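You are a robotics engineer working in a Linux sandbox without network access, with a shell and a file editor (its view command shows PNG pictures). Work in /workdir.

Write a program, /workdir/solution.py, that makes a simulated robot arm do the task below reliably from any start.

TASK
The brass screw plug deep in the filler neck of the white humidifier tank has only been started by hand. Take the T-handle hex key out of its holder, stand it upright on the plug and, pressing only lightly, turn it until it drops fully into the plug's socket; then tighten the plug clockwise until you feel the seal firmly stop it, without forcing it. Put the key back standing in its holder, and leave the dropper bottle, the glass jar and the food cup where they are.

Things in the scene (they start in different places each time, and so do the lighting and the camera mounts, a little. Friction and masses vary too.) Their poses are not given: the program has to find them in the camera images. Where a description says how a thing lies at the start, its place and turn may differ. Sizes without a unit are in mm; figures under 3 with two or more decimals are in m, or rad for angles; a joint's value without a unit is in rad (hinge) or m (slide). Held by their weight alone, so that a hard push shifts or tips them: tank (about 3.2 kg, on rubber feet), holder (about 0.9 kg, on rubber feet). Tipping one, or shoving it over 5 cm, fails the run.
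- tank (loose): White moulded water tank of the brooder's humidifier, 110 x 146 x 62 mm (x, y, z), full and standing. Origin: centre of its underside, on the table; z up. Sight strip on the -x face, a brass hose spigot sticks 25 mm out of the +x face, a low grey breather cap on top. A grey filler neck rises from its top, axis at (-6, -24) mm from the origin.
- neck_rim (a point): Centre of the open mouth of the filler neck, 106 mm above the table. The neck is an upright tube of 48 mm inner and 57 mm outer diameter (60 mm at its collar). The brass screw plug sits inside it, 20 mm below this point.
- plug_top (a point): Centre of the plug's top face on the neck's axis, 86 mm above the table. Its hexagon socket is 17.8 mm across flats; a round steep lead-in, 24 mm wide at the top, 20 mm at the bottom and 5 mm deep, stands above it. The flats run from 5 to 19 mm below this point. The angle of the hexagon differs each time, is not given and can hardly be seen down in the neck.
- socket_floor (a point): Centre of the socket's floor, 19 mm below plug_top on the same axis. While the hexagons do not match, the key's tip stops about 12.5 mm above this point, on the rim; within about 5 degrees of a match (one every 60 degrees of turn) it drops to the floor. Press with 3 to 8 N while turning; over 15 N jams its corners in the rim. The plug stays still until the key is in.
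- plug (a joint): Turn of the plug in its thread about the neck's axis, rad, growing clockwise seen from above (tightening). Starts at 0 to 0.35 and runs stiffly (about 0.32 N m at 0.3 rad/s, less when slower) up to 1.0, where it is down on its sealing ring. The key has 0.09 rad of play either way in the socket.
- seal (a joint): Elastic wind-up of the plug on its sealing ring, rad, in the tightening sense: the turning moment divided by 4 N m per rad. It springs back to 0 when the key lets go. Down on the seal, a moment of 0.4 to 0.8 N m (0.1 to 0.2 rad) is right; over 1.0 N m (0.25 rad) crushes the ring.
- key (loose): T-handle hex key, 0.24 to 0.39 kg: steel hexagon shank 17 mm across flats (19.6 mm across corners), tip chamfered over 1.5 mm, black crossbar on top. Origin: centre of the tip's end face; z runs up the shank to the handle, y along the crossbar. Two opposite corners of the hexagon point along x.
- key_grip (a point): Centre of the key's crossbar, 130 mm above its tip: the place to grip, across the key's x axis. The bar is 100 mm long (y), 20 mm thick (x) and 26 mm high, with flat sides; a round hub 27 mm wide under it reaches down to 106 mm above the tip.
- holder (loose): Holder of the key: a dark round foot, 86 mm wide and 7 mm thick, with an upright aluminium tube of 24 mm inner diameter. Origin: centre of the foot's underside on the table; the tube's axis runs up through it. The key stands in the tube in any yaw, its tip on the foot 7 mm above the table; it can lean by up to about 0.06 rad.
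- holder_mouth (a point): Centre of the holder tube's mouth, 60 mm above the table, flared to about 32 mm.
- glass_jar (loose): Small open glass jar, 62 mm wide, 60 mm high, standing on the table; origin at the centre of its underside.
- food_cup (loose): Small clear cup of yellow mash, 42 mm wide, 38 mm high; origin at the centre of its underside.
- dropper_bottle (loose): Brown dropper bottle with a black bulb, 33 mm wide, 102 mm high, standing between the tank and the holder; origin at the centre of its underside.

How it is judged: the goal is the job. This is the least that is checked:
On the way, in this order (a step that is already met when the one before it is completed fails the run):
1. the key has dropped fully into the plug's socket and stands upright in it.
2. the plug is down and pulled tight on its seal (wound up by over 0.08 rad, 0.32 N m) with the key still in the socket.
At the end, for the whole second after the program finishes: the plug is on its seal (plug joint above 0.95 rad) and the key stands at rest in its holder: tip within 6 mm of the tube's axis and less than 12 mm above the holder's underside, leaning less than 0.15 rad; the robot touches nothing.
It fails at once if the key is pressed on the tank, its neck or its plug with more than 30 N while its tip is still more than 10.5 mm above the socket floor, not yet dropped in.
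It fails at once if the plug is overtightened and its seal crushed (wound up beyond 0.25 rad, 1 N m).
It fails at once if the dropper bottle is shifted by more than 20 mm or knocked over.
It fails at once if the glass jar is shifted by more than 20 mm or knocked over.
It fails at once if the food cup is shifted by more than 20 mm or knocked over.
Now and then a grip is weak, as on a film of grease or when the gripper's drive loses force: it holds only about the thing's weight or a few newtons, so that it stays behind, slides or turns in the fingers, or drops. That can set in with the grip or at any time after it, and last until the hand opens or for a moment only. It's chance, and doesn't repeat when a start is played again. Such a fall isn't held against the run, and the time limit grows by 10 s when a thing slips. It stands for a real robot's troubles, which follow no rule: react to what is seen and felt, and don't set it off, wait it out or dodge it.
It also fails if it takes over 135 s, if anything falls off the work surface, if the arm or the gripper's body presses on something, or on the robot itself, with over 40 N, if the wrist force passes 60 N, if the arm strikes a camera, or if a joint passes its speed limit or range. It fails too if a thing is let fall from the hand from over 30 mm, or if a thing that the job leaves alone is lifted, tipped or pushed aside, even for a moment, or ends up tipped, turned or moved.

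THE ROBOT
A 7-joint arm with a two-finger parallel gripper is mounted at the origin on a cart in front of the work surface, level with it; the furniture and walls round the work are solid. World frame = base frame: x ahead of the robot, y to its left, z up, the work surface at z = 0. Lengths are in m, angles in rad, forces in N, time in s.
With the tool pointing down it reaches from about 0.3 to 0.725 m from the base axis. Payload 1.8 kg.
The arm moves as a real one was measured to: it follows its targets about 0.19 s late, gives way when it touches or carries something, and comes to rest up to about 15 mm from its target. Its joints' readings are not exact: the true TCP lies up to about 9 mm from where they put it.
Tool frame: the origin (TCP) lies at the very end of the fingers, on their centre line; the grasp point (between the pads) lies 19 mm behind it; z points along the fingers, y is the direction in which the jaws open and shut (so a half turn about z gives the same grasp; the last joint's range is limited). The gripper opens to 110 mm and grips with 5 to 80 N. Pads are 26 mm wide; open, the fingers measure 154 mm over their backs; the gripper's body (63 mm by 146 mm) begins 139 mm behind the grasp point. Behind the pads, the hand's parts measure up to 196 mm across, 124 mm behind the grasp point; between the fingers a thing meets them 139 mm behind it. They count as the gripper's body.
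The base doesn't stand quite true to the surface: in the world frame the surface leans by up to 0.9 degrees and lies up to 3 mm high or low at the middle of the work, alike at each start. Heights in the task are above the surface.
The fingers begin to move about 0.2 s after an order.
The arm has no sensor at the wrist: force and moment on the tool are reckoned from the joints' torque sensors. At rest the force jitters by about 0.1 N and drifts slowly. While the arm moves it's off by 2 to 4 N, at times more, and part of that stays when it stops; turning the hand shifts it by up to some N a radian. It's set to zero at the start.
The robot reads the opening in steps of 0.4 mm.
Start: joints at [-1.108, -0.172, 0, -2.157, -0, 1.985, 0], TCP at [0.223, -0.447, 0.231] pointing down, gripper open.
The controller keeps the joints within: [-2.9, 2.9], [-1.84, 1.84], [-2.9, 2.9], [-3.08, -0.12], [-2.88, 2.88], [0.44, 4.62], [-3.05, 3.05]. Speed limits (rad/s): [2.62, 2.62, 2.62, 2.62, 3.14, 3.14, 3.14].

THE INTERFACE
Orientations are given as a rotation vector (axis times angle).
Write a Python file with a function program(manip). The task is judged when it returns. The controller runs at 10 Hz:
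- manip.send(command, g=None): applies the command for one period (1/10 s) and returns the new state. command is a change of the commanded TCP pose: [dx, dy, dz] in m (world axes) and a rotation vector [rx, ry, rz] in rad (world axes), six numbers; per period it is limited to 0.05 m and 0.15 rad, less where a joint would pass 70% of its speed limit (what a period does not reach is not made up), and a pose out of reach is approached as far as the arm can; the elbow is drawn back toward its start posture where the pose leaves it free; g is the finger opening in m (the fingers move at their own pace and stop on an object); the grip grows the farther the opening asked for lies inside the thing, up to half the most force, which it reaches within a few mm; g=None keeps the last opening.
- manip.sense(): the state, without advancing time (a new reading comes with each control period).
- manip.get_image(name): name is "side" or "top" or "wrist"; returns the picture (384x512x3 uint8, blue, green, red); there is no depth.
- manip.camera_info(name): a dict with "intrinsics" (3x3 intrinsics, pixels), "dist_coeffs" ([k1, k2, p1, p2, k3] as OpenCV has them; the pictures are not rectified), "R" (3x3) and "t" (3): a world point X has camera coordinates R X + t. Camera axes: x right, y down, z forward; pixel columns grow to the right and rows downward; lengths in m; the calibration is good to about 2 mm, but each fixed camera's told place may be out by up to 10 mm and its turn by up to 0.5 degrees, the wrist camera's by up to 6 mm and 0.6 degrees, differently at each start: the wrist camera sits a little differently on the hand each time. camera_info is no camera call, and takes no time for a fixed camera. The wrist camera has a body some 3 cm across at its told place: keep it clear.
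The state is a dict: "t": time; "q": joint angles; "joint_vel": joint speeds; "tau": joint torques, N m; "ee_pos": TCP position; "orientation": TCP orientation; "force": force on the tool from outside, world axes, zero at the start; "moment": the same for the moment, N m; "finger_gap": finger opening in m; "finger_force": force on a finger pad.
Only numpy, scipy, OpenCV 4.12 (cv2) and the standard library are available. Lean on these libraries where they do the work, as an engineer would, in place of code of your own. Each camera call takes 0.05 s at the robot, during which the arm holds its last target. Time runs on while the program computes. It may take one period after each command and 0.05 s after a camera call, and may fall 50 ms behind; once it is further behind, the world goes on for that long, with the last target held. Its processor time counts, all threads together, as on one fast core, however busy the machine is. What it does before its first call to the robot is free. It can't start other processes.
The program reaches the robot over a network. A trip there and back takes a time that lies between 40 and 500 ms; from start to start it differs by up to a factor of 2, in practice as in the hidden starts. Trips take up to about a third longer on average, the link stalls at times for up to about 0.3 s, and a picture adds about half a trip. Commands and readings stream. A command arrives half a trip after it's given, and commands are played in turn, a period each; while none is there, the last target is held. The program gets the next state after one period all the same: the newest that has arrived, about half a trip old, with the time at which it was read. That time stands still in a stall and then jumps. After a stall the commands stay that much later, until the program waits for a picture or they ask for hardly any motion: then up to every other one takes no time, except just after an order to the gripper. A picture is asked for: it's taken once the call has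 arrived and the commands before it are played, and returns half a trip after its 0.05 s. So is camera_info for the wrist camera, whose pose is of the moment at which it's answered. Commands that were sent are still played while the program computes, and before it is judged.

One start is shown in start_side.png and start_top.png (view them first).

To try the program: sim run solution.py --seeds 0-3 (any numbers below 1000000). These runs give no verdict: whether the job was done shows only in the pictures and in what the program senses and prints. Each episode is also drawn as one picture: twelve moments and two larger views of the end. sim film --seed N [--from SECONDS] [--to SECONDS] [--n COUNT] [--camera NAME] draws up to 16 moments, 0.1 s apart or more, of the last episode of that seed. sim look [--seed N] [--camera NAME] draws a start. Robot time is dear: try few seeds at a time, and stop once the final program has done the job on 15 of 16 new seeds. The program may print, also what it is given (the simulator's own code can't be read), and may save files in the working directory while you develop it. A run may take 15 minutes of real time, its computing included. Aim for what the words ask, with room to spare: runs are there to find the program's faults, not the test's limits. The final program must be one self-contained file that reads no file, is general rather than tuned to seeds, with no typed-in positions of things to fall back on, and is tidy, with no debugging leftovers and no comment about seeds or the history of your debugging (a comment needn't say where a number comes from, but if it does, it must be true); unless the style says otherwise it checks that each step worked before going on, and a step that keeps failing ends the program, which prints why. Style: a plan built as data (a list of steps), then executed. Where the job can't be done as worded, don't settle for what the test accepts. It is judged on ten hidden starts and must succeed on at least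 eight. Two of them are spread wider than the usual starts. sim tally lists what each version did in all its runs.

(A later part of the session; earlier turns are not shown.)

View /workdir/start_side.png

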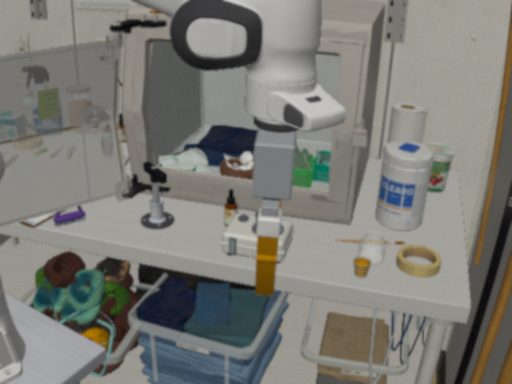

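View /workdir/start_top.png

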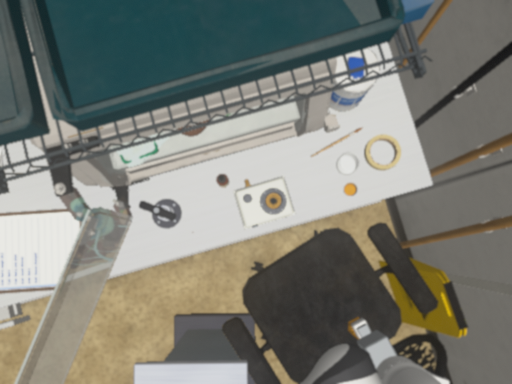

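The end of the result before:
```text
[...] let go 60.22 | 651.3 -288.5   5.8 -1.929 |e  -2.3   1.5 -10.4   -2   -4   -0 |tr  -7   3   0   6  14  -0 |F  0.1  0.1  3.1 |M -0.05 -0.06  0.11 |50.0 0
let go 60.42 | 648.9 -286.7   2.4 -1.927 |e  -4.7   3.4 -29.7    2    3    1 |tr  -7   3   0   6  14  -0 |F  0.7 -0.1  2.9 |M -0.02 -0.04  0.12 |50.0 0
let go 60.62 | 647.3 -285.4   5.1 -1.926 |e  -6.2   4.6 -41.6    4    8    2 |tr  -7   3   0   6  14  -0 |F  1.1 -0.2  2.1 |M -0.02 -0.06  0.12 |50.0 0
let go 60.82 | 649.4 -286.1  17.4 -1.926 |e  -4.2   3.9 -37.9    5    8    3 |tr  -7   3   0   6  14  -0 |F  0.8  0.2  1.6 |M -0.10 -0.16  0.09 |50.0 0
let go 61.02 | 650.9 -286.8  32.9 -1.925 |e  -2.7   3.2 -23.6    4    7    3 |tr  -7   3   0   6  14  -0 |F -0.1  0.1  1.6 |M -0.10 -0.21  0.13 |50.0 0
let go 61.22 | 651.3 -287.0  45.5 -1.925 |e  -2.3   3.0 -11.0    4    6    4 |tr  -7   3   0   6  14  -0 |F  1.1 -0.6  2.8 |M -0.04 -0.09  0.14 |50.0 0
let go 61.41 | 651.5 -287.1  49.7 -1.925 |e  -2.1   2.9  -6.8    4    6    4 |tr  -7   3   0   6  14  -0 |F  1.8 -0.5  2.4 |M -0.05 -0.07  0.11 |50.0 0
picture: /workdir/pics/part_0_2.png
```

View /workdir/pics/part_0_2.png

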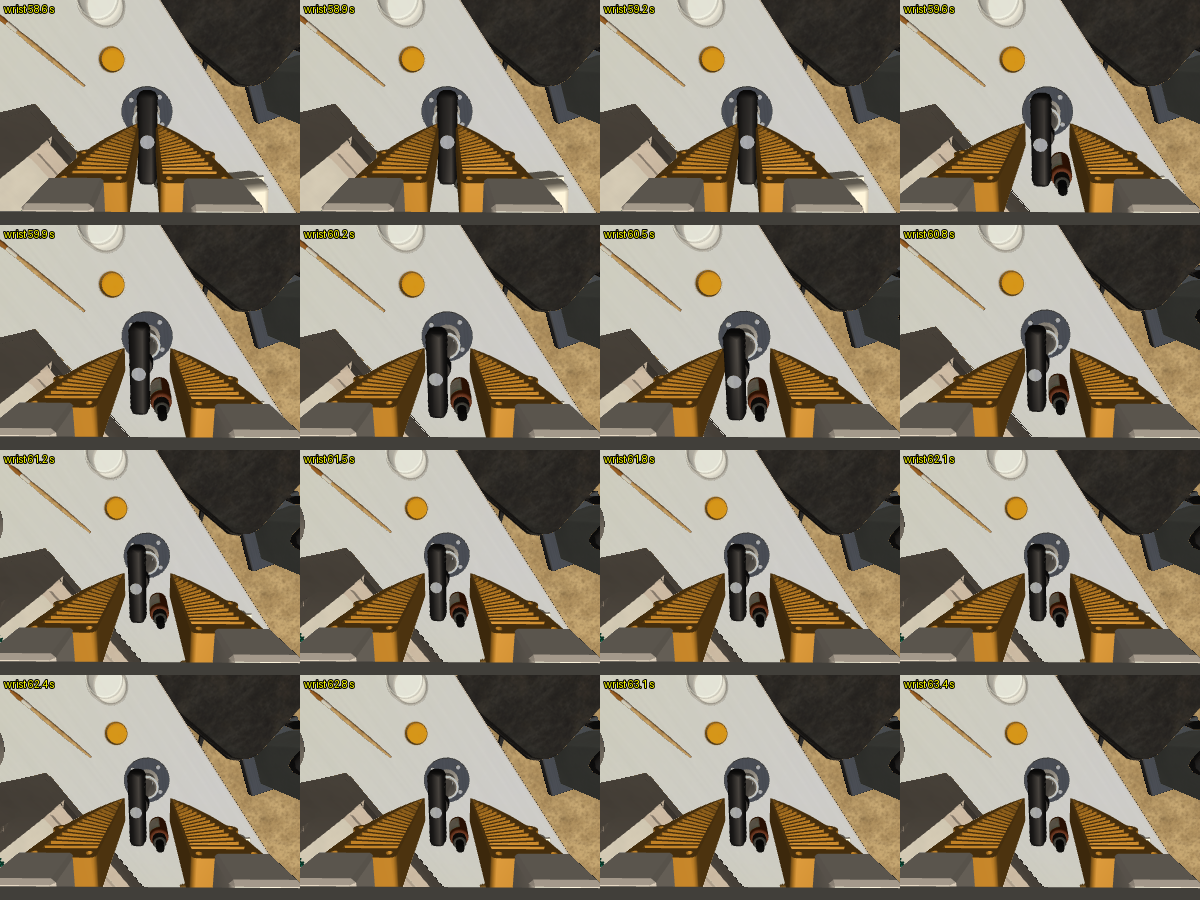

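```bash
cd /workdir; cat > dev/t2.py <<'E'
import sys,pickle,glob; sys.path.insert(0,'/workdir')
from solution import *
np.set_printoptions(precision=2,suppress=True,linewidth=220)
O=[]
for f in sys.argv[1:]:
  log,ims,plug,foot=pickle.load(open(f'/workdir/dev/logs/s{f}.pkl','rb'))
  for t,n,im,ci,s in ims:
    if n!='wrist' or s['finger_gap']>.03 or t.startswith('grip'): continue
    v=View(im,(np.array(ci['intrinsics']),np.array(ci['dist_coeffs'])),RigidTransform.from_matrix(ci['grip']).inv()*RigidTransform.from_matrix(ci['mount']))
    cap,sh=find_cap(v,KEY_LENGTH*UP,.012); c2,_=find_cap(v,KEY_LENGTH*UP,.012,.00002)
    y=np.linspace(-.004,.004,9); o=[]
    for x0,z,sg in ((.05,.12,1),(-.05,.14,-1)):
        x,q=v.fit(lambda x:(np.c_[0*y+x0+x[0]+c2[0],y,0*y+z],np.tile([0,sg,0],(9,1))),GREY,[.005],(6,3,2.5)); o+=[(x0+x[0])*1e3,q]
    print(f,t[:12],cap*1e3,c2*1e3,np.array(o))
    O.append(np.clip(255*(cv2.resize(im[130:340,215:290],None,fx=4,fy=4,interpolation=cv2.INTER_CUBIC)/255)**.5,0,255).astype(np.uint8))
cv2.imwrite('/workdir/dev/m.png',np.hstack(O[:7]))
E
python3 dev/t2.py 2
```

View /workdir/dev/m.png

```text
2 lift the key [  0.04   0.01 141.67] [  0.54   0.   143.  ] [ 49.25   1.   -48.54   1.  ]
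2 stand the ke [  0.26   0.09 142.36] [  0.5    0.08 143.  ] [ 51.65   0.78 -48.87   1.  ]
2 turn the key [  0.18   0.09 142.17] [  0.49   0.08 143.  ] [ 49.94   0.89 -48.5    1.  ]
2 draw the key [ -0.1   -0.01 141.4 ] [  0.5   -0.03 143.  ] [ 49.96   0.56 -48.47   1.  ]
2 stand the ke [ -0.04  -0.01 141.47] [  0.53  -0.03 143.  ] [ 49.18   1.   -48.49   1.  ]
```

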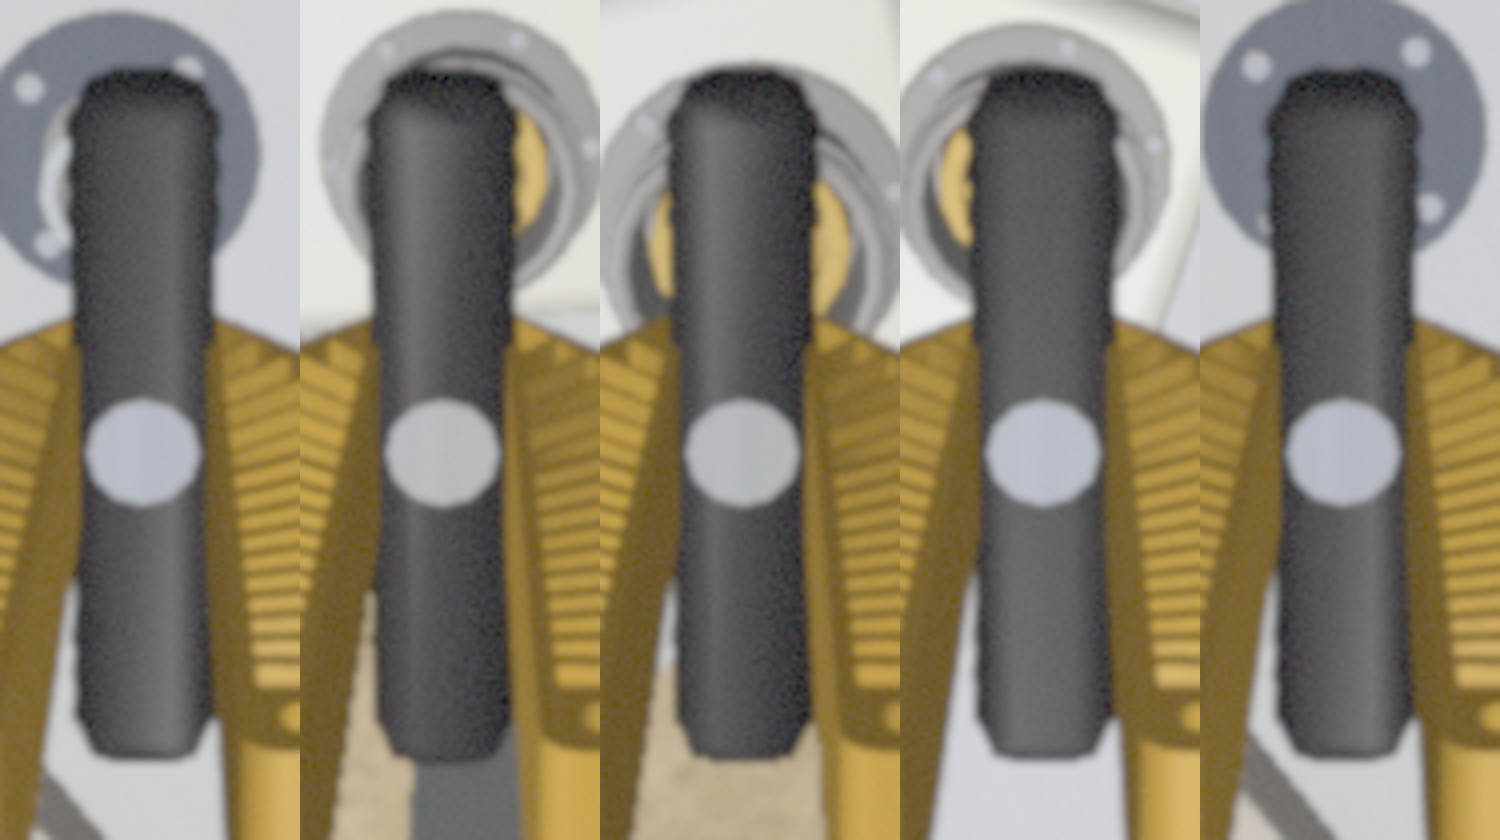

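```bash
cd /workdir; python3 - <<'E'
s=open('solution.py').read()
def cut(a,b,new=''):
    global s
    i=s.index(a); j=s.index(b,i) if b else len(s); s=s[:i]+new+s[j:]
cut("# The things (m","# Fixed furniture",'''# The things (m, rad). Radii and the bar's end are those of the outlines that show in the pictures.
PLUG_TOP, PLUG_RADIUS = 0.086, 0.0212
RIM_DEPTH, FLOOR_DEPTH = 0.0065, 0.019      # of the key's tip below the plug's top
FOOT_TOP, FOOT_RADIUS, TUBE_LENGTH = 0.007, 0.0423, 0.053
KEY_LENGTH, CAP_RADIUS, BAR_END = 0.143, 0.00746, (-0.0485, 0.0, 0.140)
HEX_PITCH, KEY_PLAY = np.pi / 3, 0.09
KEY_WEIGHT = 3.1                            # N

# The hand.
PAD_HALF_WIDTH, FINGER_TAPER = 0.013, 0.556
OPENING, GRIP_GAP = 0.05, 0.018             # the pads give a little on the crossbar
GRIP_HEIGHT = 0.1215                        # fingertips above the key's tip, clear of its hub
CARRY_HEIGHT = 0.126                        # key's tip above the table: over neck and bottle
LOOK_RISE = 0.05                            # above the grip, for a picture of the standing key

# The job.
PRESS_FORCE = 5.0                           # N
SEAL_MOMENT = 0.6                           # N m
WIND_UP_STIFFNESS = 3.0                     # N m/rad: seal, pads and wrist in series
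SEARCH_LEAD = 0.3                           # the key is stood on the plug this far before a match
FREE_TURN = 0.65                            # within this turn the plug cannot reach its seal
FULL_TURN = SEARCH_LEAD + 1.4               # the longest turn that the job can take
# Where to aim beside the socket, along and across the bar, each time the tip has missed it.
SEARCH_OFFSETS = ((0, 0), (0, 0), (0.004, 0), (-0.004, 0), (0, 0.004), (0, -0.004))

''')
cut("class StepFailed","# ------",'''class StepFailed(Exception):
    """A step's check did not pass."""


''')
s=s.replace("def nominal_grip(",'''def standing(tip, cap, yaw):
    """The frame of a key with its tip and its cap at these places."""
    lean, _ = Rotation.align_vectors(cap - tip, UP)
    return RigidTransform.from_components(tip, lean * Rotation.from_rotvec(yaw * UP))


def nominal_grip(''')
cut("def spot_bar","def socket_yaw",'''def spot_bar(view, centre, pitch):
    """The key's black crossbar near centre: its middle, its yaw (either way round), its contrast."""
    flat, cells = view.flat(centre, 0.084, pitch)
    grey = np.log(flat.mean(2) + 8)
    n = round(0.06 / pitch)
    x, y = np.meshgrid(*[np.arange(-n, n + 1) * pitch] * 2)
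    found = []
    for yaw in np.radians(np.arange(0, 180, 2.5)):
        along, across = np.abs(x * np.cos(yaw) + y * np.sin(yaw)), np.abs(y * np.cos(yaw) - x * np.sin(yaw))
        bar = (along > 0.010) & (along < 0.049) & (across < 0.009)
        round_it = (along > 0.015) & (along < 0.057) & (across < 0.018) & ((along > 0.052) | (across > 0.012))
        mask = (round_it / round_it.sum() - bar / bar.sum()).astype(np.float32)
        middle, score = best_cell(cv2.matchTemplate(grey, mask, cv2.TM_CCORR), cells[n:-n, n:-n])
        found.append((middle, yaw, score))
    return max(found, key=lambda entry: entry[2])


def find_cap(view, centre, half):
    """The bright cap in the middle of the crossbar's top: its centre and the share of it seen."""
    flat, cells = view.flat(centre, half + 0.012, 0.001)
    grey = np.log(flat.mean(2) + 8)
    score = ring_mean(grey, 0.0, 0.006, 0.001) - ring_mean(grey, 0.0085, 0.0105, 0.001)
    guess, _ = best_cell(score[12:-12, 12:-12], cells[12:-12, 12:-12])
    return view.fit_circle(guess, CAP_RADIUS, -GREY)


def find_standing_key(view, base):
    """The cap's place and the bar's yaw of a key that stands at base, or None."""
    middle, yaw, contrast = spot_bar(view, base + (KEY_LENGTH - 0.008) * UP, 0.0015)
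    cap, share = find_cap(view, middle + 0.008 * UP, 0.008)
    rise = base[2] + KEY_LENGTH - cap[2]
    print("  key", np.round(1000 * (cap - base), 1), yaw, contrast, share)
    if contrast < 0.15 or share < 0.7 or abs(rise) > 0.007:
        return None
    sight = cap - view.camera.translation
    return cap + sight * rise / sight[2], yaw


def find_held_key(view):
    """The held key's frame, from its cap and the far end of its bar, in the frame where it was."""
    cap, share = find_cap(view, KEY_LENGTH * UP, 0.014)
    if share < 0.7:
        return None
    end = np.array(BAR_END) + np.outer(np.linspace(-0.004, 0.004, 9), (0, 1, 0))

    def frame(lean):
        return pose((cap[0], 0.0, cap[2]), (0.0, lean, 0.0)) * pose(-KEY_LENGTH * UP)

    (lean,), share = view.fit(lambda x: (frame(x[0]).apply(end), np.tile((0, -1, 0), (len(end), 1))),
                              GREY, (0.1,), (10, 4, 2.5))
    print("  held", np.round(1000 * (cap - KEY_LENGTH * UP), 1), round(lean, 3), share)
    return frame(lean if share > 0.6 else 0.0)


''')
s=s.replace("def fit_circle(self, centre, radius, colour, height_spread=0.005):","def fit_circle(self, centre, radius, colour):").replace("(0.005, 0.005, height_spread)","(0.005, 0.005, 0.01)")
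cut("class Arm:",None,'''class Arm:
    """Moves the key's frame, trimming out the soft arm's sag and joint friction."""

    LAG = 7                                     # periods until a command shows in the readings
    STIFFNESS = 550.0                           # N/m, up and down
    TRIM_GAIN = 0.3
    TRIM_LIMIT = np.array([0.025] * 3 + [0.06] * 3)
    # The axes to trim: none, only the tilt, or all but the height.
    NONE, TILT, GUIDED = np.array([[0, 0, 0, 0, 0, 0], [0, 0, 0, 1, 1, 0], [1, 1, 0, 1, 1, 1]], bool)
    # Friction draws a sinking key inward and tilts it; a share of that applies to the other ways.
    SINK_SHIFT, SINK_TILT = 0.008, 0.02
    SINKING, ACROSS, RISING = 1.0, 0.3, -0.2

    def __init__(self, manip):
        self.manip, self.state = manip, manip.sense()
        self.grip = nominal_grip(0.0)
        self.sent, self.goal = self.tool, self.key
        self.trim = np.zeros(6)
        self.aims = deque([self.goal] * self.LAG, self.LAG)
        self.states = deque([self.state] * 5, 5)
        self.rest_force = np.zeros(3)
        self.watch = None                       # a check to run after every period

    @property
    def tool(self):
        return pose(self.state["ee_pos"], self.state["orientation"])

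    @property
    def key(self):
        return self.tool * self.grip

    @property
    def push(self):
        """The force with which the key presses down."""
        return self.recent("force", 2)[2] - self.rest_force[2]

    @property
    def fresh(self):
        """False while the link stalls."""
        return self.states[-1]["t"] > self.states[-2]["t"]

    def recent(self, name, count=5):
        return np.mean([state[name] for state in list(self.states)[-count:]], axis=0)

    def twist(self, count):
        """The moment about the upright through the key's tip; the robot gives it about its flange."""
        lever = self.tool.apply(-FLANGE_TO_TIPS * UP) - self.key.translation
        return (self.recent("moment", count) + np.cross(lever, self.recent("force", count)))[2]

    def still(self):
        first, _, last = list(self.states)[-3:]
        return last["t"] - first["t"] > 0.15 and np.linalg.norm(last["ee_pos"] - first["ee_pos"]) < 0.0004

    def set_grip(self, grip):
        """Say where the key sits in the hand; the hand stays where it is."""
        change = self.grip.inv() * grip
        aim = moved(self.goal, self.trim) * change
        self.grip, self.goal = grip, self.goal * change
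        self.trim = offset(aim, self.goal)
        self.aims = deque([old * change for old in self.aims], self.LAG)

    def set_load(self, weight):
        self.trim[2] = weight / self.STIFFNESS

    def preset(self, way):
        """Start the trim from what friction does on the way down, across or up."""
        outward = self.goal.translation * [1, 1, 0] / np.linalg.norm(self.goal.translation[:2])
        lead = way * np.r_[self.SINK_SHIFT * outward, self.SINK_TILT * np.cross(outward, UP)]
        self.trim = np.where(self.GUIDED, lead, self.trim)

    def zero_force(self):
        self.rest_force = self.recent("force")

    def tick(self, trim=NONE, opening=None):
        """Send the goal for one period, correcting the chosen axes."""
        wanted = np.clip(offset(self.aims[0], self.key), -self.TRIM_LIMIT, self.TRIM_LIMIT)
        self.trim += self.TRIM_GAIN * self.fresh * trim * (wanted - self.trim)
        self.aims.append(moved(self.goal, self.trim))
        target = self.aims[-1] * self.grip.inv()
        self.state = self.manip.send(offset(target, self.sent), opening)
        self.sent = target
        self.states.append(self.state)
        if self.watch:
            self.watch()

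    def wait(self, periods, opening=None):
        for _ in range(periods):
            self.tick(opening=opening)

    def come_to_rest(self):
        self.wait(self.LAG - 2)
        for _ in range(15):
            if self.still():
                return
            self.tick()

    def move(self, goal, speed=0.25, turn_speed=1.1):
        start, way = self.goal, offset(goal, self.goal)
        time = max(np.linalg.norm(way[:3]) / speed, np.linalg.norm(way[3:]) / turn_speed) * np.pi / 2
        for phase in np.linspace(0, np.pi, int(time / PERIOD) + 3)[1:]:
            self.goal = moved(start, way * (1 - np.cos(phase)) / 2)
            self.tick()

    def shift(self, rise):
        self.goal = raised(self.goal, rise)

    def turn(self, clockwise):
        self.goal = moved(self.goal, np.r_[0, 0, 0, -clockwise * UP])

    def rise_to(self, height, speed=0.1):
        self.preset(self.RISING)
        self.move(raised(self.goal, max(height - self.goal.translation[2], 0.0)), speed)

    def lower(self, goal, within, run_in):
        """Sink onto a goal, never rising, as only then is the friction steady. Returns the miss."""
        self.zero_force()
        self.preset(self.SINKING)
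        self.move(raised(goal, run_in), speed=0.08)
        self.wait(3)
        for _ in range(60):
            error = offset(self.key, goal)
            miss, height = np.linalg.norm(error[:2]), error[2]
            if height < 0.0015 and miss < within:
                break
            if self.push > 8.0:
                raise StepFailed("something is in the way")
            self.shift(-PERIOD * self.fresh * np.clip(height, 0.0, 0.012))
            self.tick(self.GUIDED)
        print("  lowered", np.round(error * 1000, 1), _)
        return max(miss, height)

    def press(self, force, trim=NONE, gain=1.0):
        """One period of sinking or rising toward pressing the key down with this force."""
        rate = gain * (self.push - force) / self.STIFFNESS
        self.shift(PERIOD * self.fresh * np.clip(rate, -0.03, 0.03))
        self.tick(trim)

    def press_home(self, force, trim=NONE):
        """Press until the key bears on something."""
        for period in range(60):
            self.press(force, trim)
            if period > 3 and self.push > force - 1.2 and self.still():
                return

    def close_fingers(self):
        self.wait(self.LAG + 2, opening=0.0)
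        return self.state["finger_gap"]

    def open_fingers(self):
        """Slowly at first: the pads' spring would knock a standing key over."""
        for opening in np.r_[np.arange(0.015, 0.0225, 0.0007), 0.0225, 0.0225, 0.024, 0.027]:
            self.tick(opening=opening)
        self.wait(3, opening=OPENING)


# ---------------------------------------------------------------- the job

class Job:
    """What is known of the scene, and the steps that work on it."""

    def __init__(self, manip):
        self.manip, self.arm = manip, Arm(manip)
        self.lens, camera = self.camera("wrist")
        self.mount = self.arm.tool.inv() * camera
        self.plug = self.foot = None            # centres of the plug's top and of the holder's foot
        self.bar_yaw = None                     # the key's yaw in the holder
        self.match_yaw = None                   # a yaw at which it fits the socket
        self.tilt = self.yaw_range = None       # the hand's lean; the yaws with room over the neck
        self.holding = self.slipped = False
        self.misses = 0                         # times that the tip has missed the socket
        self.turned = 0.0                       # how far the plug has been turned, at most
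        self.sealed = False

    # ---- looking and planning

    def camera(self, name):
        info = self.manip.camera_info(name)
        lens = np.array(info["intrinsics"], float), np.array(info["dist_coeffs"], float)
        return lens, RigidTransform.from_components(info["t"], Rotation.from_matrix(info["R"])).inv()

    def look(self):
        image = self.manip.get_image("wrist")
        self.arm.state = self.manip.sense()
        return View(image, self.lens, self.arm.tool * self.mount)

    def look_from(self, frame, speed=0.25):
        """Take the open hand there, put the camera's mount right by the fingertips, and look."""
        arm = self.arm
        if arm.goal.translation[2] < frame.translation[2]:
            arm.rise_to(frame.translation[2])
        arm.preset(arm.ACROSS)
        arm.move(frame, speed)
        arm.come_to_rest()
        view = self.look()
        shift, share = fingertip_shift(view.seen_from(arm.tool))
        print("  fingers", shift, share)
        if share > 0.7:
            self.mount = pose(-shift) * self.mount
        return View(view.image, self.lens, arm.tool * self.mount)

    def roomier_end(self, tip, bar_yaw, tilt, preferred):
        """Of the two ways to hold a standing key: the yaw with room for the hand, and that room."""
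        ends = wrap(bar_yaw, np.pi) + np.pi * np.arange(-1, 2)
        room = np.minimum(clearance(tip, ends, tilt), clearance(tip + 0.06 * UP, ends, tilt))
        best = np.argmax(np.minimum(room, CLEARANCE) - 0.001 * np.abs(ends - preferred))
        return ends[best], room[best]

    def choose_posture(self):
        """Lean the hand only as far as the furniture demands, at the holder and over the neck."""
        yaws = np.arange(-3.1, 1.6, 0.05)
        options = []
        for tilt in (0.0, 0.15, 0.3, 0.45):
            bar_yaw, at_holder = self.roomier_end(self.foot, self.bar_yaw, tilt, -np.pi / 2)
            at_neck = clearance(self.plug - FLOOR_DEPTH * UP, yaws, tilt)
            sweeps = np.lib.stride_tricks.sliding_window_view(at_neck, round(FULL_TURN / 0.05) + 2).min(1)
            room, first = min(sweeps.max(), CLEARANCE), sweeps.argmax()
            blocked = np.r_[-1, np.flatnonzero(at_neck < room), len(yaws)]
            free = yaws[blocked[blocked < first].max() + 1], yaws[blocked[blocked > first].min() - 1]
            options.append((min(room, at_holder) - 0.01 * tilt, tilt, bar_yaw, free))
        _, self.tilt, self.bar_yaw, self.yaw_range = max(options)
        print("  posture", np.round([o[0] for o in options], 3), self.tilt, self.bar_yaw, np.array(self.yaw_range))

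    def start_yaw(self):
        """Where to begin the turn: just before a match, with as much of the full turn free as can be."""
        low, high = self.yaw_range
        starts = self.match_yaw + SEARCH_LEAD + HEX_PITCH * np.arange(-8, 8)
        starts = starts[starts <= high]
        roomy = starts[starts - FULL_TURN >= low]
        return min(roomy, key=lambda yaw: abs(yaw - FULL_TURN / 2 - self.bar_yaw)) if len(roomy) else starts.max()

    def carry_height(self):
        return max(self.plug[2] - PLUG_TOP, self.foot[2] - FOOT_TOP) + CARRY_HEIGHT

    def depth(self):
        return self.plug[2] - self.arm.key.translation[2]

    def is_near(self, place):
        return np.linalg.norm((self.arm.key.translation - place)[:2]) < 0.03

    # ---- holding the key

    def watch_grip(self):
        state = self.arm.state
        if state["finger_gap"] < GRIP_GAP - 0.006:
            self.holding, self.arm.watch = False, None
            raise StepFailed("the key has left the fingers")
        if state["finger_gap"] > GRIP_GAP + 0.004 or state["finger_force"] < 15.0:
            self.slipped = True

    def check_grip(self):
        """Look at the held key, and allow for it if it has moved in the fingers."""
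        key = find_held_key(self.look().seen_from(self.arm.key))
        if key is None:
            self.slipped = True
            return
        cap_shift = key.apply(KEY_LENGTH * UP) - KEY_LENGTH * UP
        if np.abs(cap_shift).max() > 0.0028 or key.rotation.magnitude() > 0.035:
            print("The key has slipped in the fingers.")
            self.slipped = True
            self.arm.set_grip(self.arm.grip * key)

    def grip(self, tip, cap, yaw):
        arm = self.arm
        key = standing(tip, cap, yaw)
        arm.move(raised(key, 0.038), speed=0.1)
        if arm.lower(key, 0.002, run_in=0.016) > 0.004:
            raise StepFailed("the hand does not reach the key's crossbar")
        gap = arm.close_fingers()
        print("  gap", gap, arm.state["finger_force"])
        if abs(gap - GRIP_GAP) > 0.003:
            raise StepFailed(f"the fingers closed to {gap * 1000:.0f} mm, not on the crossbar")
        # The jaws centre the key across its bar; along it, it stays where it stood.
        held = arm.key.inv() * key
        arm.set_grip(arm.grip * pose(held.translation * [1, 0, 1], held.rotation.as_rotvec() * [0, 1, 0]))
        arm.set_load(KEY_WEIGHT)
        self.holding, self.slipped, arm.watch = True, False, self.watch_grip

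    def release(self):
        arm = self.arm
        self.holding, arm.watch = False, None
        arm.open_fingers()
        arm.goal = raised(arm.goal, arm.key.translation[2] - arm.goal.translation[2])
        arm.set_load(0.0)
        arm.rise_to(arm.goal.translation[2] + 0.035)
        arm.set_grip(nominal_grip(self.tilt))

    def carry_over(self, place, yaw):
        arm = self.arm
        arm.preset(arm.ACROSS)
        arm.move(upright((*place[:2], self.carry_height()), yaw))
        arm.wait(2)
        self.check_grip()

    def see_key_in_holder(self):
        view = self.look_from(upright(self.foot + LOOK_RISE * UP, self.bar_yaw))
        guess, _ = spot_foot(view, self.foot, 0.085, 0.0015, self.plug)
        foot, share = view.fit_circle(guess, FOOT_RADIUS, GREY)
        print("  foot", foot, share)
        if share < 0.45:
            raise StepFailed("the wrist camera does not show the holder")
        self.foot = foot
        return find_standing_key(view, foot)

    # ---- the steps

    def survey(self):
        view = View(self.manip.get_image("top"), *self.camera("top"))
        middle, half = np.array([0.55, -0.1, 0.0]), 0.38    # the part of the table within reach
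        self.plug, plug_score = spot_plug(view, middle + PLUG_TOP * UP, half, 0.003)
        self.foot, foot_score = spot_foot(view, middle + FOOT_TOP * UP, half, 0.003, self.plug)
        _, self.bar_yaw, bar_score = spot_bar(view, self.foot + (KEY_LENGTH - 0.005) * UP, 0.002)
        print("  survey", self.plug, self.foot, self.bar_yaw, plug_score, foot_score, bar_score)
        if plug_score < 0.15 or foot_score < 0.25 or bar_score < 0.2:
            raise StepFailed("the overhead camera does not show the plug, the holder and the key")
        self.choose_posture()
        self.arm.set_grip(nominal_grip(self.tilt))
        self.arm.tick(opening=OPENING)

    def inspect_plug(self):
        low, high = self.yaw_range
        yaw = np.clip(self.bar_yaw + FULL_TURN / 2, low + FULL_TURN / 2, high - FULL_TURN / 2)
        view = self.look_from(upright(self.plug - 0.005 * UP, yaw), speed=0.35)
        guess, _ = spot_plug(view, self.plug, 0.07, 0.001)
        plug, share = view.fit_circle(guess, PLUG_RADIUS, -BRASS)
        print("  plug", plug, share)
        if share < 0.6 or abs(plug[2] - PLUG_TOP) > 0.02:
            raise StepFailed("the wrist camera does not show the plug clearly")
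        self.plug, self.match_yaw = plug, socket_yaw(view, plug)
        self.choose_posture_again = None

    def grip_key_in_holder(self):
        key = self.see_key_in_holder()
        if key is None:
            raise StepFailed("the key does not stand in its holder")
        cap, yaw = key
        self.bar_yaw, _ = self.roomier_end(self.foot, yaw, self.tilt, self.bar_yaw)
        # An upright key stands somewhere under its cap; a leaning one has its tip at the far wall.
        aside = (cap - self.foot) * [1, 1, 0]
        tip = self.foot + aside * np.interp(np.linalg.norm(aside), (0.004, 0.009, 0.015), (0.5, 0.0, -0.18))
        self.grip(tip, cap, self.bar_yaw)

    def lift_key_from_holder(self):
        arm = self.arm
        arm.preset(arm.RISING)
        arm.move(upright(self.foot + 0.03 * UP, self.bar_yaw), speed=0.06)
        arm.wait(2)
        self.check_grip()
        if self.slipped:
            raise StepFailed("the grip is weak")
        arm.rise_to(self.carry_height(), speed=0.15)
        arm.wait(2)

    def stand_key_on_plug(self):
        arm, yaw = self.arm, self.start_yaw()
        self.carry_over(self.plug, yaw)
        beside = SEARCH_OFFSETS[self.misses % len(SEARCH_OFFSETS)]
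        if arm.lower(upright(self.plug, yaw) * pose((*beside, 0.003)), 0.0012, run_in=0.014) > 0.003:
            raise StepFailed("the key does not come to rest over the socket")
        arm.zero_force()
        for _ in range(30):
            if self.depth() > 0.001 or arm.push > 2.0:
                break
            arm.press(PRESS_FORCE, arm.GUIDED)
        arm.press_home(PRESS_FORCE, arm.TILT)
        print("  landing", offset(arm.key, upright(self.plug, yaw)))
        if self.depth() < RIM_DEPTH / 2:
            self.misses += 1
            raise StepFailed("the key's tip missed the socket's lead-in")

    def turn_key_into_socket(self):
        arm = self.arm
        start = yaw_of(arm.goal)
        for _ in range(4):
            if self.depth() < RIM_DEPTH + 0.004:
                rim = self.depth()
                while self.depth() < rim + 0.002:
                    if start - yaw_of(arm.goal) > HEX_PITCH + SEARCH_LEAD or yaw_of(arm.goal) < self.yaw_range[0]:
                        self.misses += 1
                        raise StepFailed("the key did not drop into the socket")
                    arm.turn(0.14 * PERIOD * arm.fresh)
                    arm.press(PRESS_FORCE, arm.TILT)
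                print("  drop at", wrap(yaw_of(arm.key) - self.match_yaw, HEX_PITCH))
            else:
                for way in (1, -1, -1, 1):      # rock it to free its corners
                    for _ in range(4):
                        arm.turn(way * KEY_PLAY / 4)
                        arm.press(PRESS_FORCE + 2)
            arm.press_home(PRESS_FORCE + 1)
            self.check_grip()
            print("  floor", offset(arm.key, upright(self.plug, yaw_of(arm.key))))
            if self.depth() > FLOOR_DEPTH - 0.003:
                return
        raise StepFailed("the key sticks before the socket's floor")

    def tighten_plug(self):
        arm = self.arm
        for _ in range(3):
            start, slack = yaw_of(arm.goal), arm.twist(5)
            try:
                self.wind_up(slack)
                arm.wait(arm.LAG + 2)
                tight = arm.twist(4)
            finally:
                self.turned += start - yaw_of(arm.goal)
                self.match_yaw = yaw_of(arm.key) + self.unwind(slack)
            # The moment's reading drifts, so it is judged against what is left once the key is slack.
            print("  moment", slack, tight, arm.twist(4), self.turned, arm.state["t"])
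            self.sealed = tight - arm.twist(4) > SEAL_MOMENT - 0.13
            if self.sealed:
                return
        raise StepFailed("the seal does not hold the moment")

    def wind_up(self, slack):
        """Turn, ever slower as the moment grows, until the seal holds nearly the moment wanted."""
        arm, start = self.arm, yaw_of(self.arm.goal)
        while arm.twist(3) - slack < SEAL_MOMENT - 0.04:
            turned = self.turned + start - yaw_of(arm.goal)
            if self.slipped:
                raise StepFailed("the grip is weak")
            if yaw_of(arm.goal) < self.yaw_range[0]:
                raise StepFailed("the hand has no room to turn on")
            if start - yaw_of(arm.goal) > FULL_TURN:
                raise StepFailed("the seal does not stop the plug")
            rate = 0.25 if turned < FREE_TURN else np.clip(0.3 * (SEAL_MOMENT + 0.05 - arm.twist(2) + slack), 0, 0.11)
            arm.turn(rate * PERIOD * arm.fresh)
            arm.press(PRESS_FORCE - 1, gain=0.3)

    def unwind(self, slack):
        """Turn back to the middle of the key's play; returns by how much."""
        arm = self.arm
        back = np.clip(arm.twist(3) - slack, 0, 1) / WIND_UP_STIFFNESS + KEY_PLAY
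        before = yaw_of(arm.key)
        arm.move(moved(arm.goal, np.r_[0, 0, 0, back * UP]), turn_speed=0.5)
        arm.wait(arm.LAG + 2)
        return yaw_of(arm.key) - before

    def draw_key_from_socket(self):
        arm = self.arm
        floor = self.depth()
        arm.preset(arm.RISING)
        for period in range(80):
            if self.depth() < floor - 0.003:
                break
            arm.turn(0.02 * np.sin(period * np.pi / 5) * (arm.push < -8.0))
            arm.shift(PERIOD * arm.fresh * (0.02 if period < 5 else 0.01) * (arm.push > -15.0))
            arm.tick()
        else:
            raise StepFailed("the key sticks in the socket")
        arm.wait(2)
        self.check_grip()
        if self.slipped:
            raise StepFailed("the grip is weak")
        arm.rise_to(self.carry_height(), speed=0.07)
        arm.wait(3)

    def stand_key_in_holder(self):
        arm = self.arm
        if not self.is_near(self.foot) or arm.key.translation[2] > self.foot[2] + TUBE_LENGTH:
            self.carry_over(self.foot, self.bar_yaw)
            arm.lower(upright(self.foot + (TUBE_LENGTH + 0.004) * UP, self.bar_yaw), 0.003, run_in=0.012)
            arm.zero_force()
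        for _ in range(60):
            height = arm.key.translation[2] - self.foot[2]
            if height < 0.016:
                break
            arm.press(KEY_WEIGHT + 2, arm.GUIDED, gain=2.5)
        arm.press_home(KEY_WEIGHT + 0.5, arm.GUIDED)
        print("  in holder", offset(arm.key, upright(self.foot, self.bar_yaw)))
        if arm.key.translation[2] - self.foot[2] > 0.02:
            raise StepFailed("the key does not go down into the holder")
        self.release()

    def check_key_in_holder(self):
        key = self.see_key_in_holder()
        if key is None:
            raise StepFailed("the key does not stand in its holder")
        if np.linalg.norm((key[0] - self.foot)[:2]) > 0.012 and self.arm.state["t"] < 105:
            self.grip_key_in_holder()
            self.lift_key_from_holder()
            raise StepFailed("the key leans in its holder")

    # ---- after a failed step

    def recover(self):
        """Bring the key back under control; returns the step to go on from."""
        arm = self.arm
        in_socket = self.is_near(self.plug) and self.depth() > RIM_DEPTH + 0.002
        if self.holding and not self.slipped:
            if in_socket:
                self.draw_key_from_socket()
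            arm.rise_to(self.carry_height())
            arm.wait(3)
            return Job.stand_key_in_holder if self.sealed else Job.stand_key_on_plug
        if self.holding and not in_socket:
            if not self.is_near(self.foot):
                arm.rise_to(self.carry_height())
                arm.wait(3)
            self.stand_key_in_holder()
        else:
            if self.holding:
                arm.preset(arm.SINKING)
                arm.press_home(KEY_WEIGHT)
            self.release()
        if self.is_near(self.plug):
            floor, yaw = self.plug - FLOOR_DEPTH * UP, yaw_of(arm.goal)
            key = find_standing_key(self.look_from(upright(floor + LOOK_RISE * UP, yaw)), floor)
            if key is not None:
                cap, yaw = key[0], self.roomier_end(floor, key[1], self.tilt, yaw)[0]
                self.grip(floor, cap, yaw)
                arm.rest_force = arm.recent("force") - KEY_WEIGHT * UP
                arm.press_home(PRESS_FORCE)
                return Job.draw_key_from_socket if self.sealed else Job.tighten_plug
        return Job.check_key_in_holder if self.sealed else Job.grip_key_in_holder


Step = namedtuple("Step", "name action tries recovery")

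PLAN = [
    Step("find the tank and the holder", Job.survey, 3, None),
    Step("measure the plug", Job.inspect_plug, 3, None),
    Step("grip the key", Job.grip_key_in_holder, 4, Job.recover),
    Step("lift the key out of its holder", Job.lift_key_from_holder, 4, Job.recover),
    Step("stand the key on the plug", Job.stand_key_on_plug, 6, Job.recover),
    Step("turn the key until it drops in", Job.turn_key_into_socket, 4, Job.recover),
    Step("tighten the plug", Job.tighten_plug, 4, Job.recover),
    Step("draw the key out of the socket", Job.draw_key_from_socket, 4, Job.recover),
    Step("stand the key in its holder", Job.stand_key_in_holder, 4, Job.recover),
    Step("check the key", Job.check_key_in_holder, 3, Job.recover),
]


def program(manip):
    np.set_printoptions(precision=4, suppress=True, linewidth=200)
    job, failures = Job(manip), Counter()
    index, recovering = 0, False
    while index < len(PLAN):
        step = PLAN[index]
        try:
            if recovering:
                index, recovering = [other.action for other in PLAN].index(step.recovery(job)), False
            else:
                print(f"{job.arm.state['t']:5.1f} s  {step.name}")
                step.action(job)
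                index += 1
        except StepFailed as failure:
            failures[step.name] += 1
            print(f"Could not {step.name}: {failure}.")
            if failures[step.name] >= step.tries:
                print(f"Giving up after {step.tries} tries.")
                return
            recovering = step.recovery is not None
    print("The plug is tight and the key is back in its holder.")
''')
s=s.replace("        self.choose_posture_again = None\n","")
s=s.replace("self.match_yaw = yaw_of(arm.key) + self.unwind(slack)","self.unwind(slack)\n                self.match_yaw = yaw_of(arm.key)").replace("        before = yaw_of(arm.key)\n","").replace("        return yaw_of(arm.key) - before\n","").replace("; returns by how much.",".")
s=s.replace("def standing(",'''def raised(base, by):
    return moved(base, np.r_[by * UP, 0, 0, 0])


def standing(''')
s=s.replace("GRIP_HEIGHT = 0.1215","FLANGE_TO_TIPS = 0.241\nGRIP_HEIGHT = 0.1215")
open('solution.py','w').write(s)
w=open('dev/wrap.txt').read()
i=w.index("    r=_Rec(m)"); j=w.index("    try: _prog")
w=w[:i]+"""    r=_Rec(m); r.tag=''
    init=Job.__init__
    def _init(job,mm): init(job,mm); r.job=job
    Job.__init__=_init
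    def _print(*a,**k):
        if isinstance(a[0],str) and ' s  ' in a[0]: r.tag=a[0].split(' s  ')[1]
        if isinstance(a[0],str) and a[0].startswith('Could not'): r.tag='recover'; a=a+('%.1f'%m.sense()['t'],)
        _bi.print(*a,**k)
    globals()['print']=_print
"""+w[j:]
open('dev/wrap.txt','w').write(w)
E
dev/run.sh 0-1
```

```text
seed 0: ran (83.86 s, 0.47 s of it while the program computed)
  peaks (forces smoothed over 0.04 s; joint_speed as a share of its limit): {'wrist_N': 20.3, 'joint_speed': 0.29}
  printed:
      0.0 s  find the tank and the holder
      survey [0.55  0.002 0.086] [ 0.682 -0.238  0.007] 2.138028333693054 0.5362401 0.59999996 1.089046
      posture [0.012 0.008 0.009 0.008] 0.0 -1.0035643198967392 [-2.8   1.55]
      1.1 s  measure the plug
      fingers [-0.0033  0.0012 -0.0024] 0.9583333333333334
      plug [ 0.549  -0.0034  0.0866] 1.0
      5.6 s  grip the key
      fingers [-0.      0.     -0.0002] 1.0
      foot [ 0.6807 -0.2507  0.0074] 0.8
      key [ -1.1   1.4 144.4] 2.138028333693054 1.4135209 1.0
      lowered [-0.8 -1.8  0.  -4.7  2.  -2.3] 21
      gap 0.020488 39.99970864446368
     13.8 s  lift the key out of its holder
      held [-1.5 -0.1 -4.7] 0.112 0.2222222222222222
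    The key has slipped in the fingers.
    Could not lift the key out of its holder: the grip is weak. 15.8
      in holder [ 0.0011 -0.0028 -0.002  -0.0052 -0.0031 -0.0009]
     21.1 s  grip the key
      fingers [ 0. -0. -0.] 1.0
      foot [ 0.6804 -0.251   0.0072] 0.7666666666666667
      key [ -3.6  -8.1 144.8] 2.0943951023931953 1.4456952 1.0
      lowered [-1.3  1.5  1.2  1.8  0.6 -6.9] 19
      gap 0.01773 43.39716664305058
     27.3 s  lift the key out of its holder
      held [-1.2 -0.1 -1.2] 0.085 0.3333333333333333
     30.5 s  stand the key on the plug
      held [-0.7 -0.1 -0.1] 0.012 0.7777777777777778
      lowered [ 0.5 -0.7  0.8 -2.   1.3  0.3] 16
      landing [ 0.0023 -0.0002 -0.0055  0.0003 -0.008  -0.0002]
     39.6 s  turn the key until it drops in
      drop at 0.14784486722502588
      held [-1.  -0.  -0.5] 0.014 1.0
      floor [ 0.0025 -0.0004 -0.0179  0.0022  0.0081 -0.    ]
     44.2 s  tighten the plug
    Could not tighten the plug: the seal does not stop the plug. 58.1
    Could not tighten the plug: the key sticks in the socket. 66.1
    Could not tighten the plug: the key sticks in the socket. 74.1
    Could not tighten the plug: the key sticks in the socket. 82.1
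    Giving up after 4 tries.
    LOG 177123
seed 1: ran (98.32 s, 0.35 s of it while the program computed)
  peaks (forces smoothed over 0.04 s; joint_speed as a share of its limit): {'wrist_N': 20.76, 'joint_speed': 0.34}
  printed:
      0.0 s  find the tank and the holder
      survey [ 0.604 -0.223  0.086] [0.586 0.059 0.007] 1.3089969389957472 0.46994448 0.5794164 0.99153435
      posture [0.012 0.01  0.009 0.008] 0.0 -1.8325957145940457 [-3.1   1.55]
      1.1 s  measure the plug
      fingers [-0.0026 -0.0042 -0.0011] 0.9583333333333334
      plug [ 0.6151 -0.2467  0.0861] 1.0
      5.8 s  grip the key
      fingers [ 0.     -0.     -0.0001] 1.0
      foot [0.6003 0.0381 0.0102] 0.7666666666666667
      key [ -1.8   1.2 142.8] 1.3526301702956054 1.2229779 1.0
      lowered [-0.1 -0.1  1.4 -0.1  0.1  0.4] 19
      gap 0.01773 50.136585348373046
     14.0 s  lift the key out of its holder
      held [-0.7 -0.1 -0.7] -0.003 1.0
     17.2 s  stand the key on the plug
      held [-0.9 -0.1 -0.9] -0.003 1.0
      lowered [-0.5 -1.1 -1.8 -2.8  1.5  1.2] 21
      landing [ 0.0006 -0.0007 -0.0058  0.001  -0.0042 -0.0003]
     25.2 s  turn the key until it drops in
      drop at 0.042379698718541414
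      held [-1.  -0.  -1.1] 0.001 1.0
      floor [ 0.0001 -0.0006 -0.0182  0.0042  0.0046  0.    ]
     30.1 s  tighten the plug
    Could not tighten the plug: the seal does not stop the plug. 43.6
      held [-1.2 -0.1 -1.8] -0.012 1.0
     48.1 s  stand the key on the plug
      held [-1.1 -0.  -1.2] -0.002 1.0
      lowered [ 0.6 -1.  -3.3 -1.6  1.5  0.8] 23
      landing [-0.     -0.0009 -0.0057 -0.0016 -0.0021 -0.0001]
     57.8 s  turn the key until it drops in
      drop at -0.045808213286675614
      held [-1.1 -0.1 -1.4] -0.004 1.0
      floor [-0.0009 -0.0005 -0.018  -0.0009 -0.0005 -0.    ]
     63.6 s  tighten the plug
    Could not tighten the plug: the seal does not stop the plug. 80.5
    Could not tighten the plug: the key sticks in the socket. 88.6
    Could not tighten the plug: the key sticks in the socket. 96.6
    Giving up after 4 tries.
    LOG 178324
seed 0 drawn, picture: /workdir/pics/film_7_0.png
seed 1 drawn, picture: /workdir/pics/film_7_1.png
2 run
```

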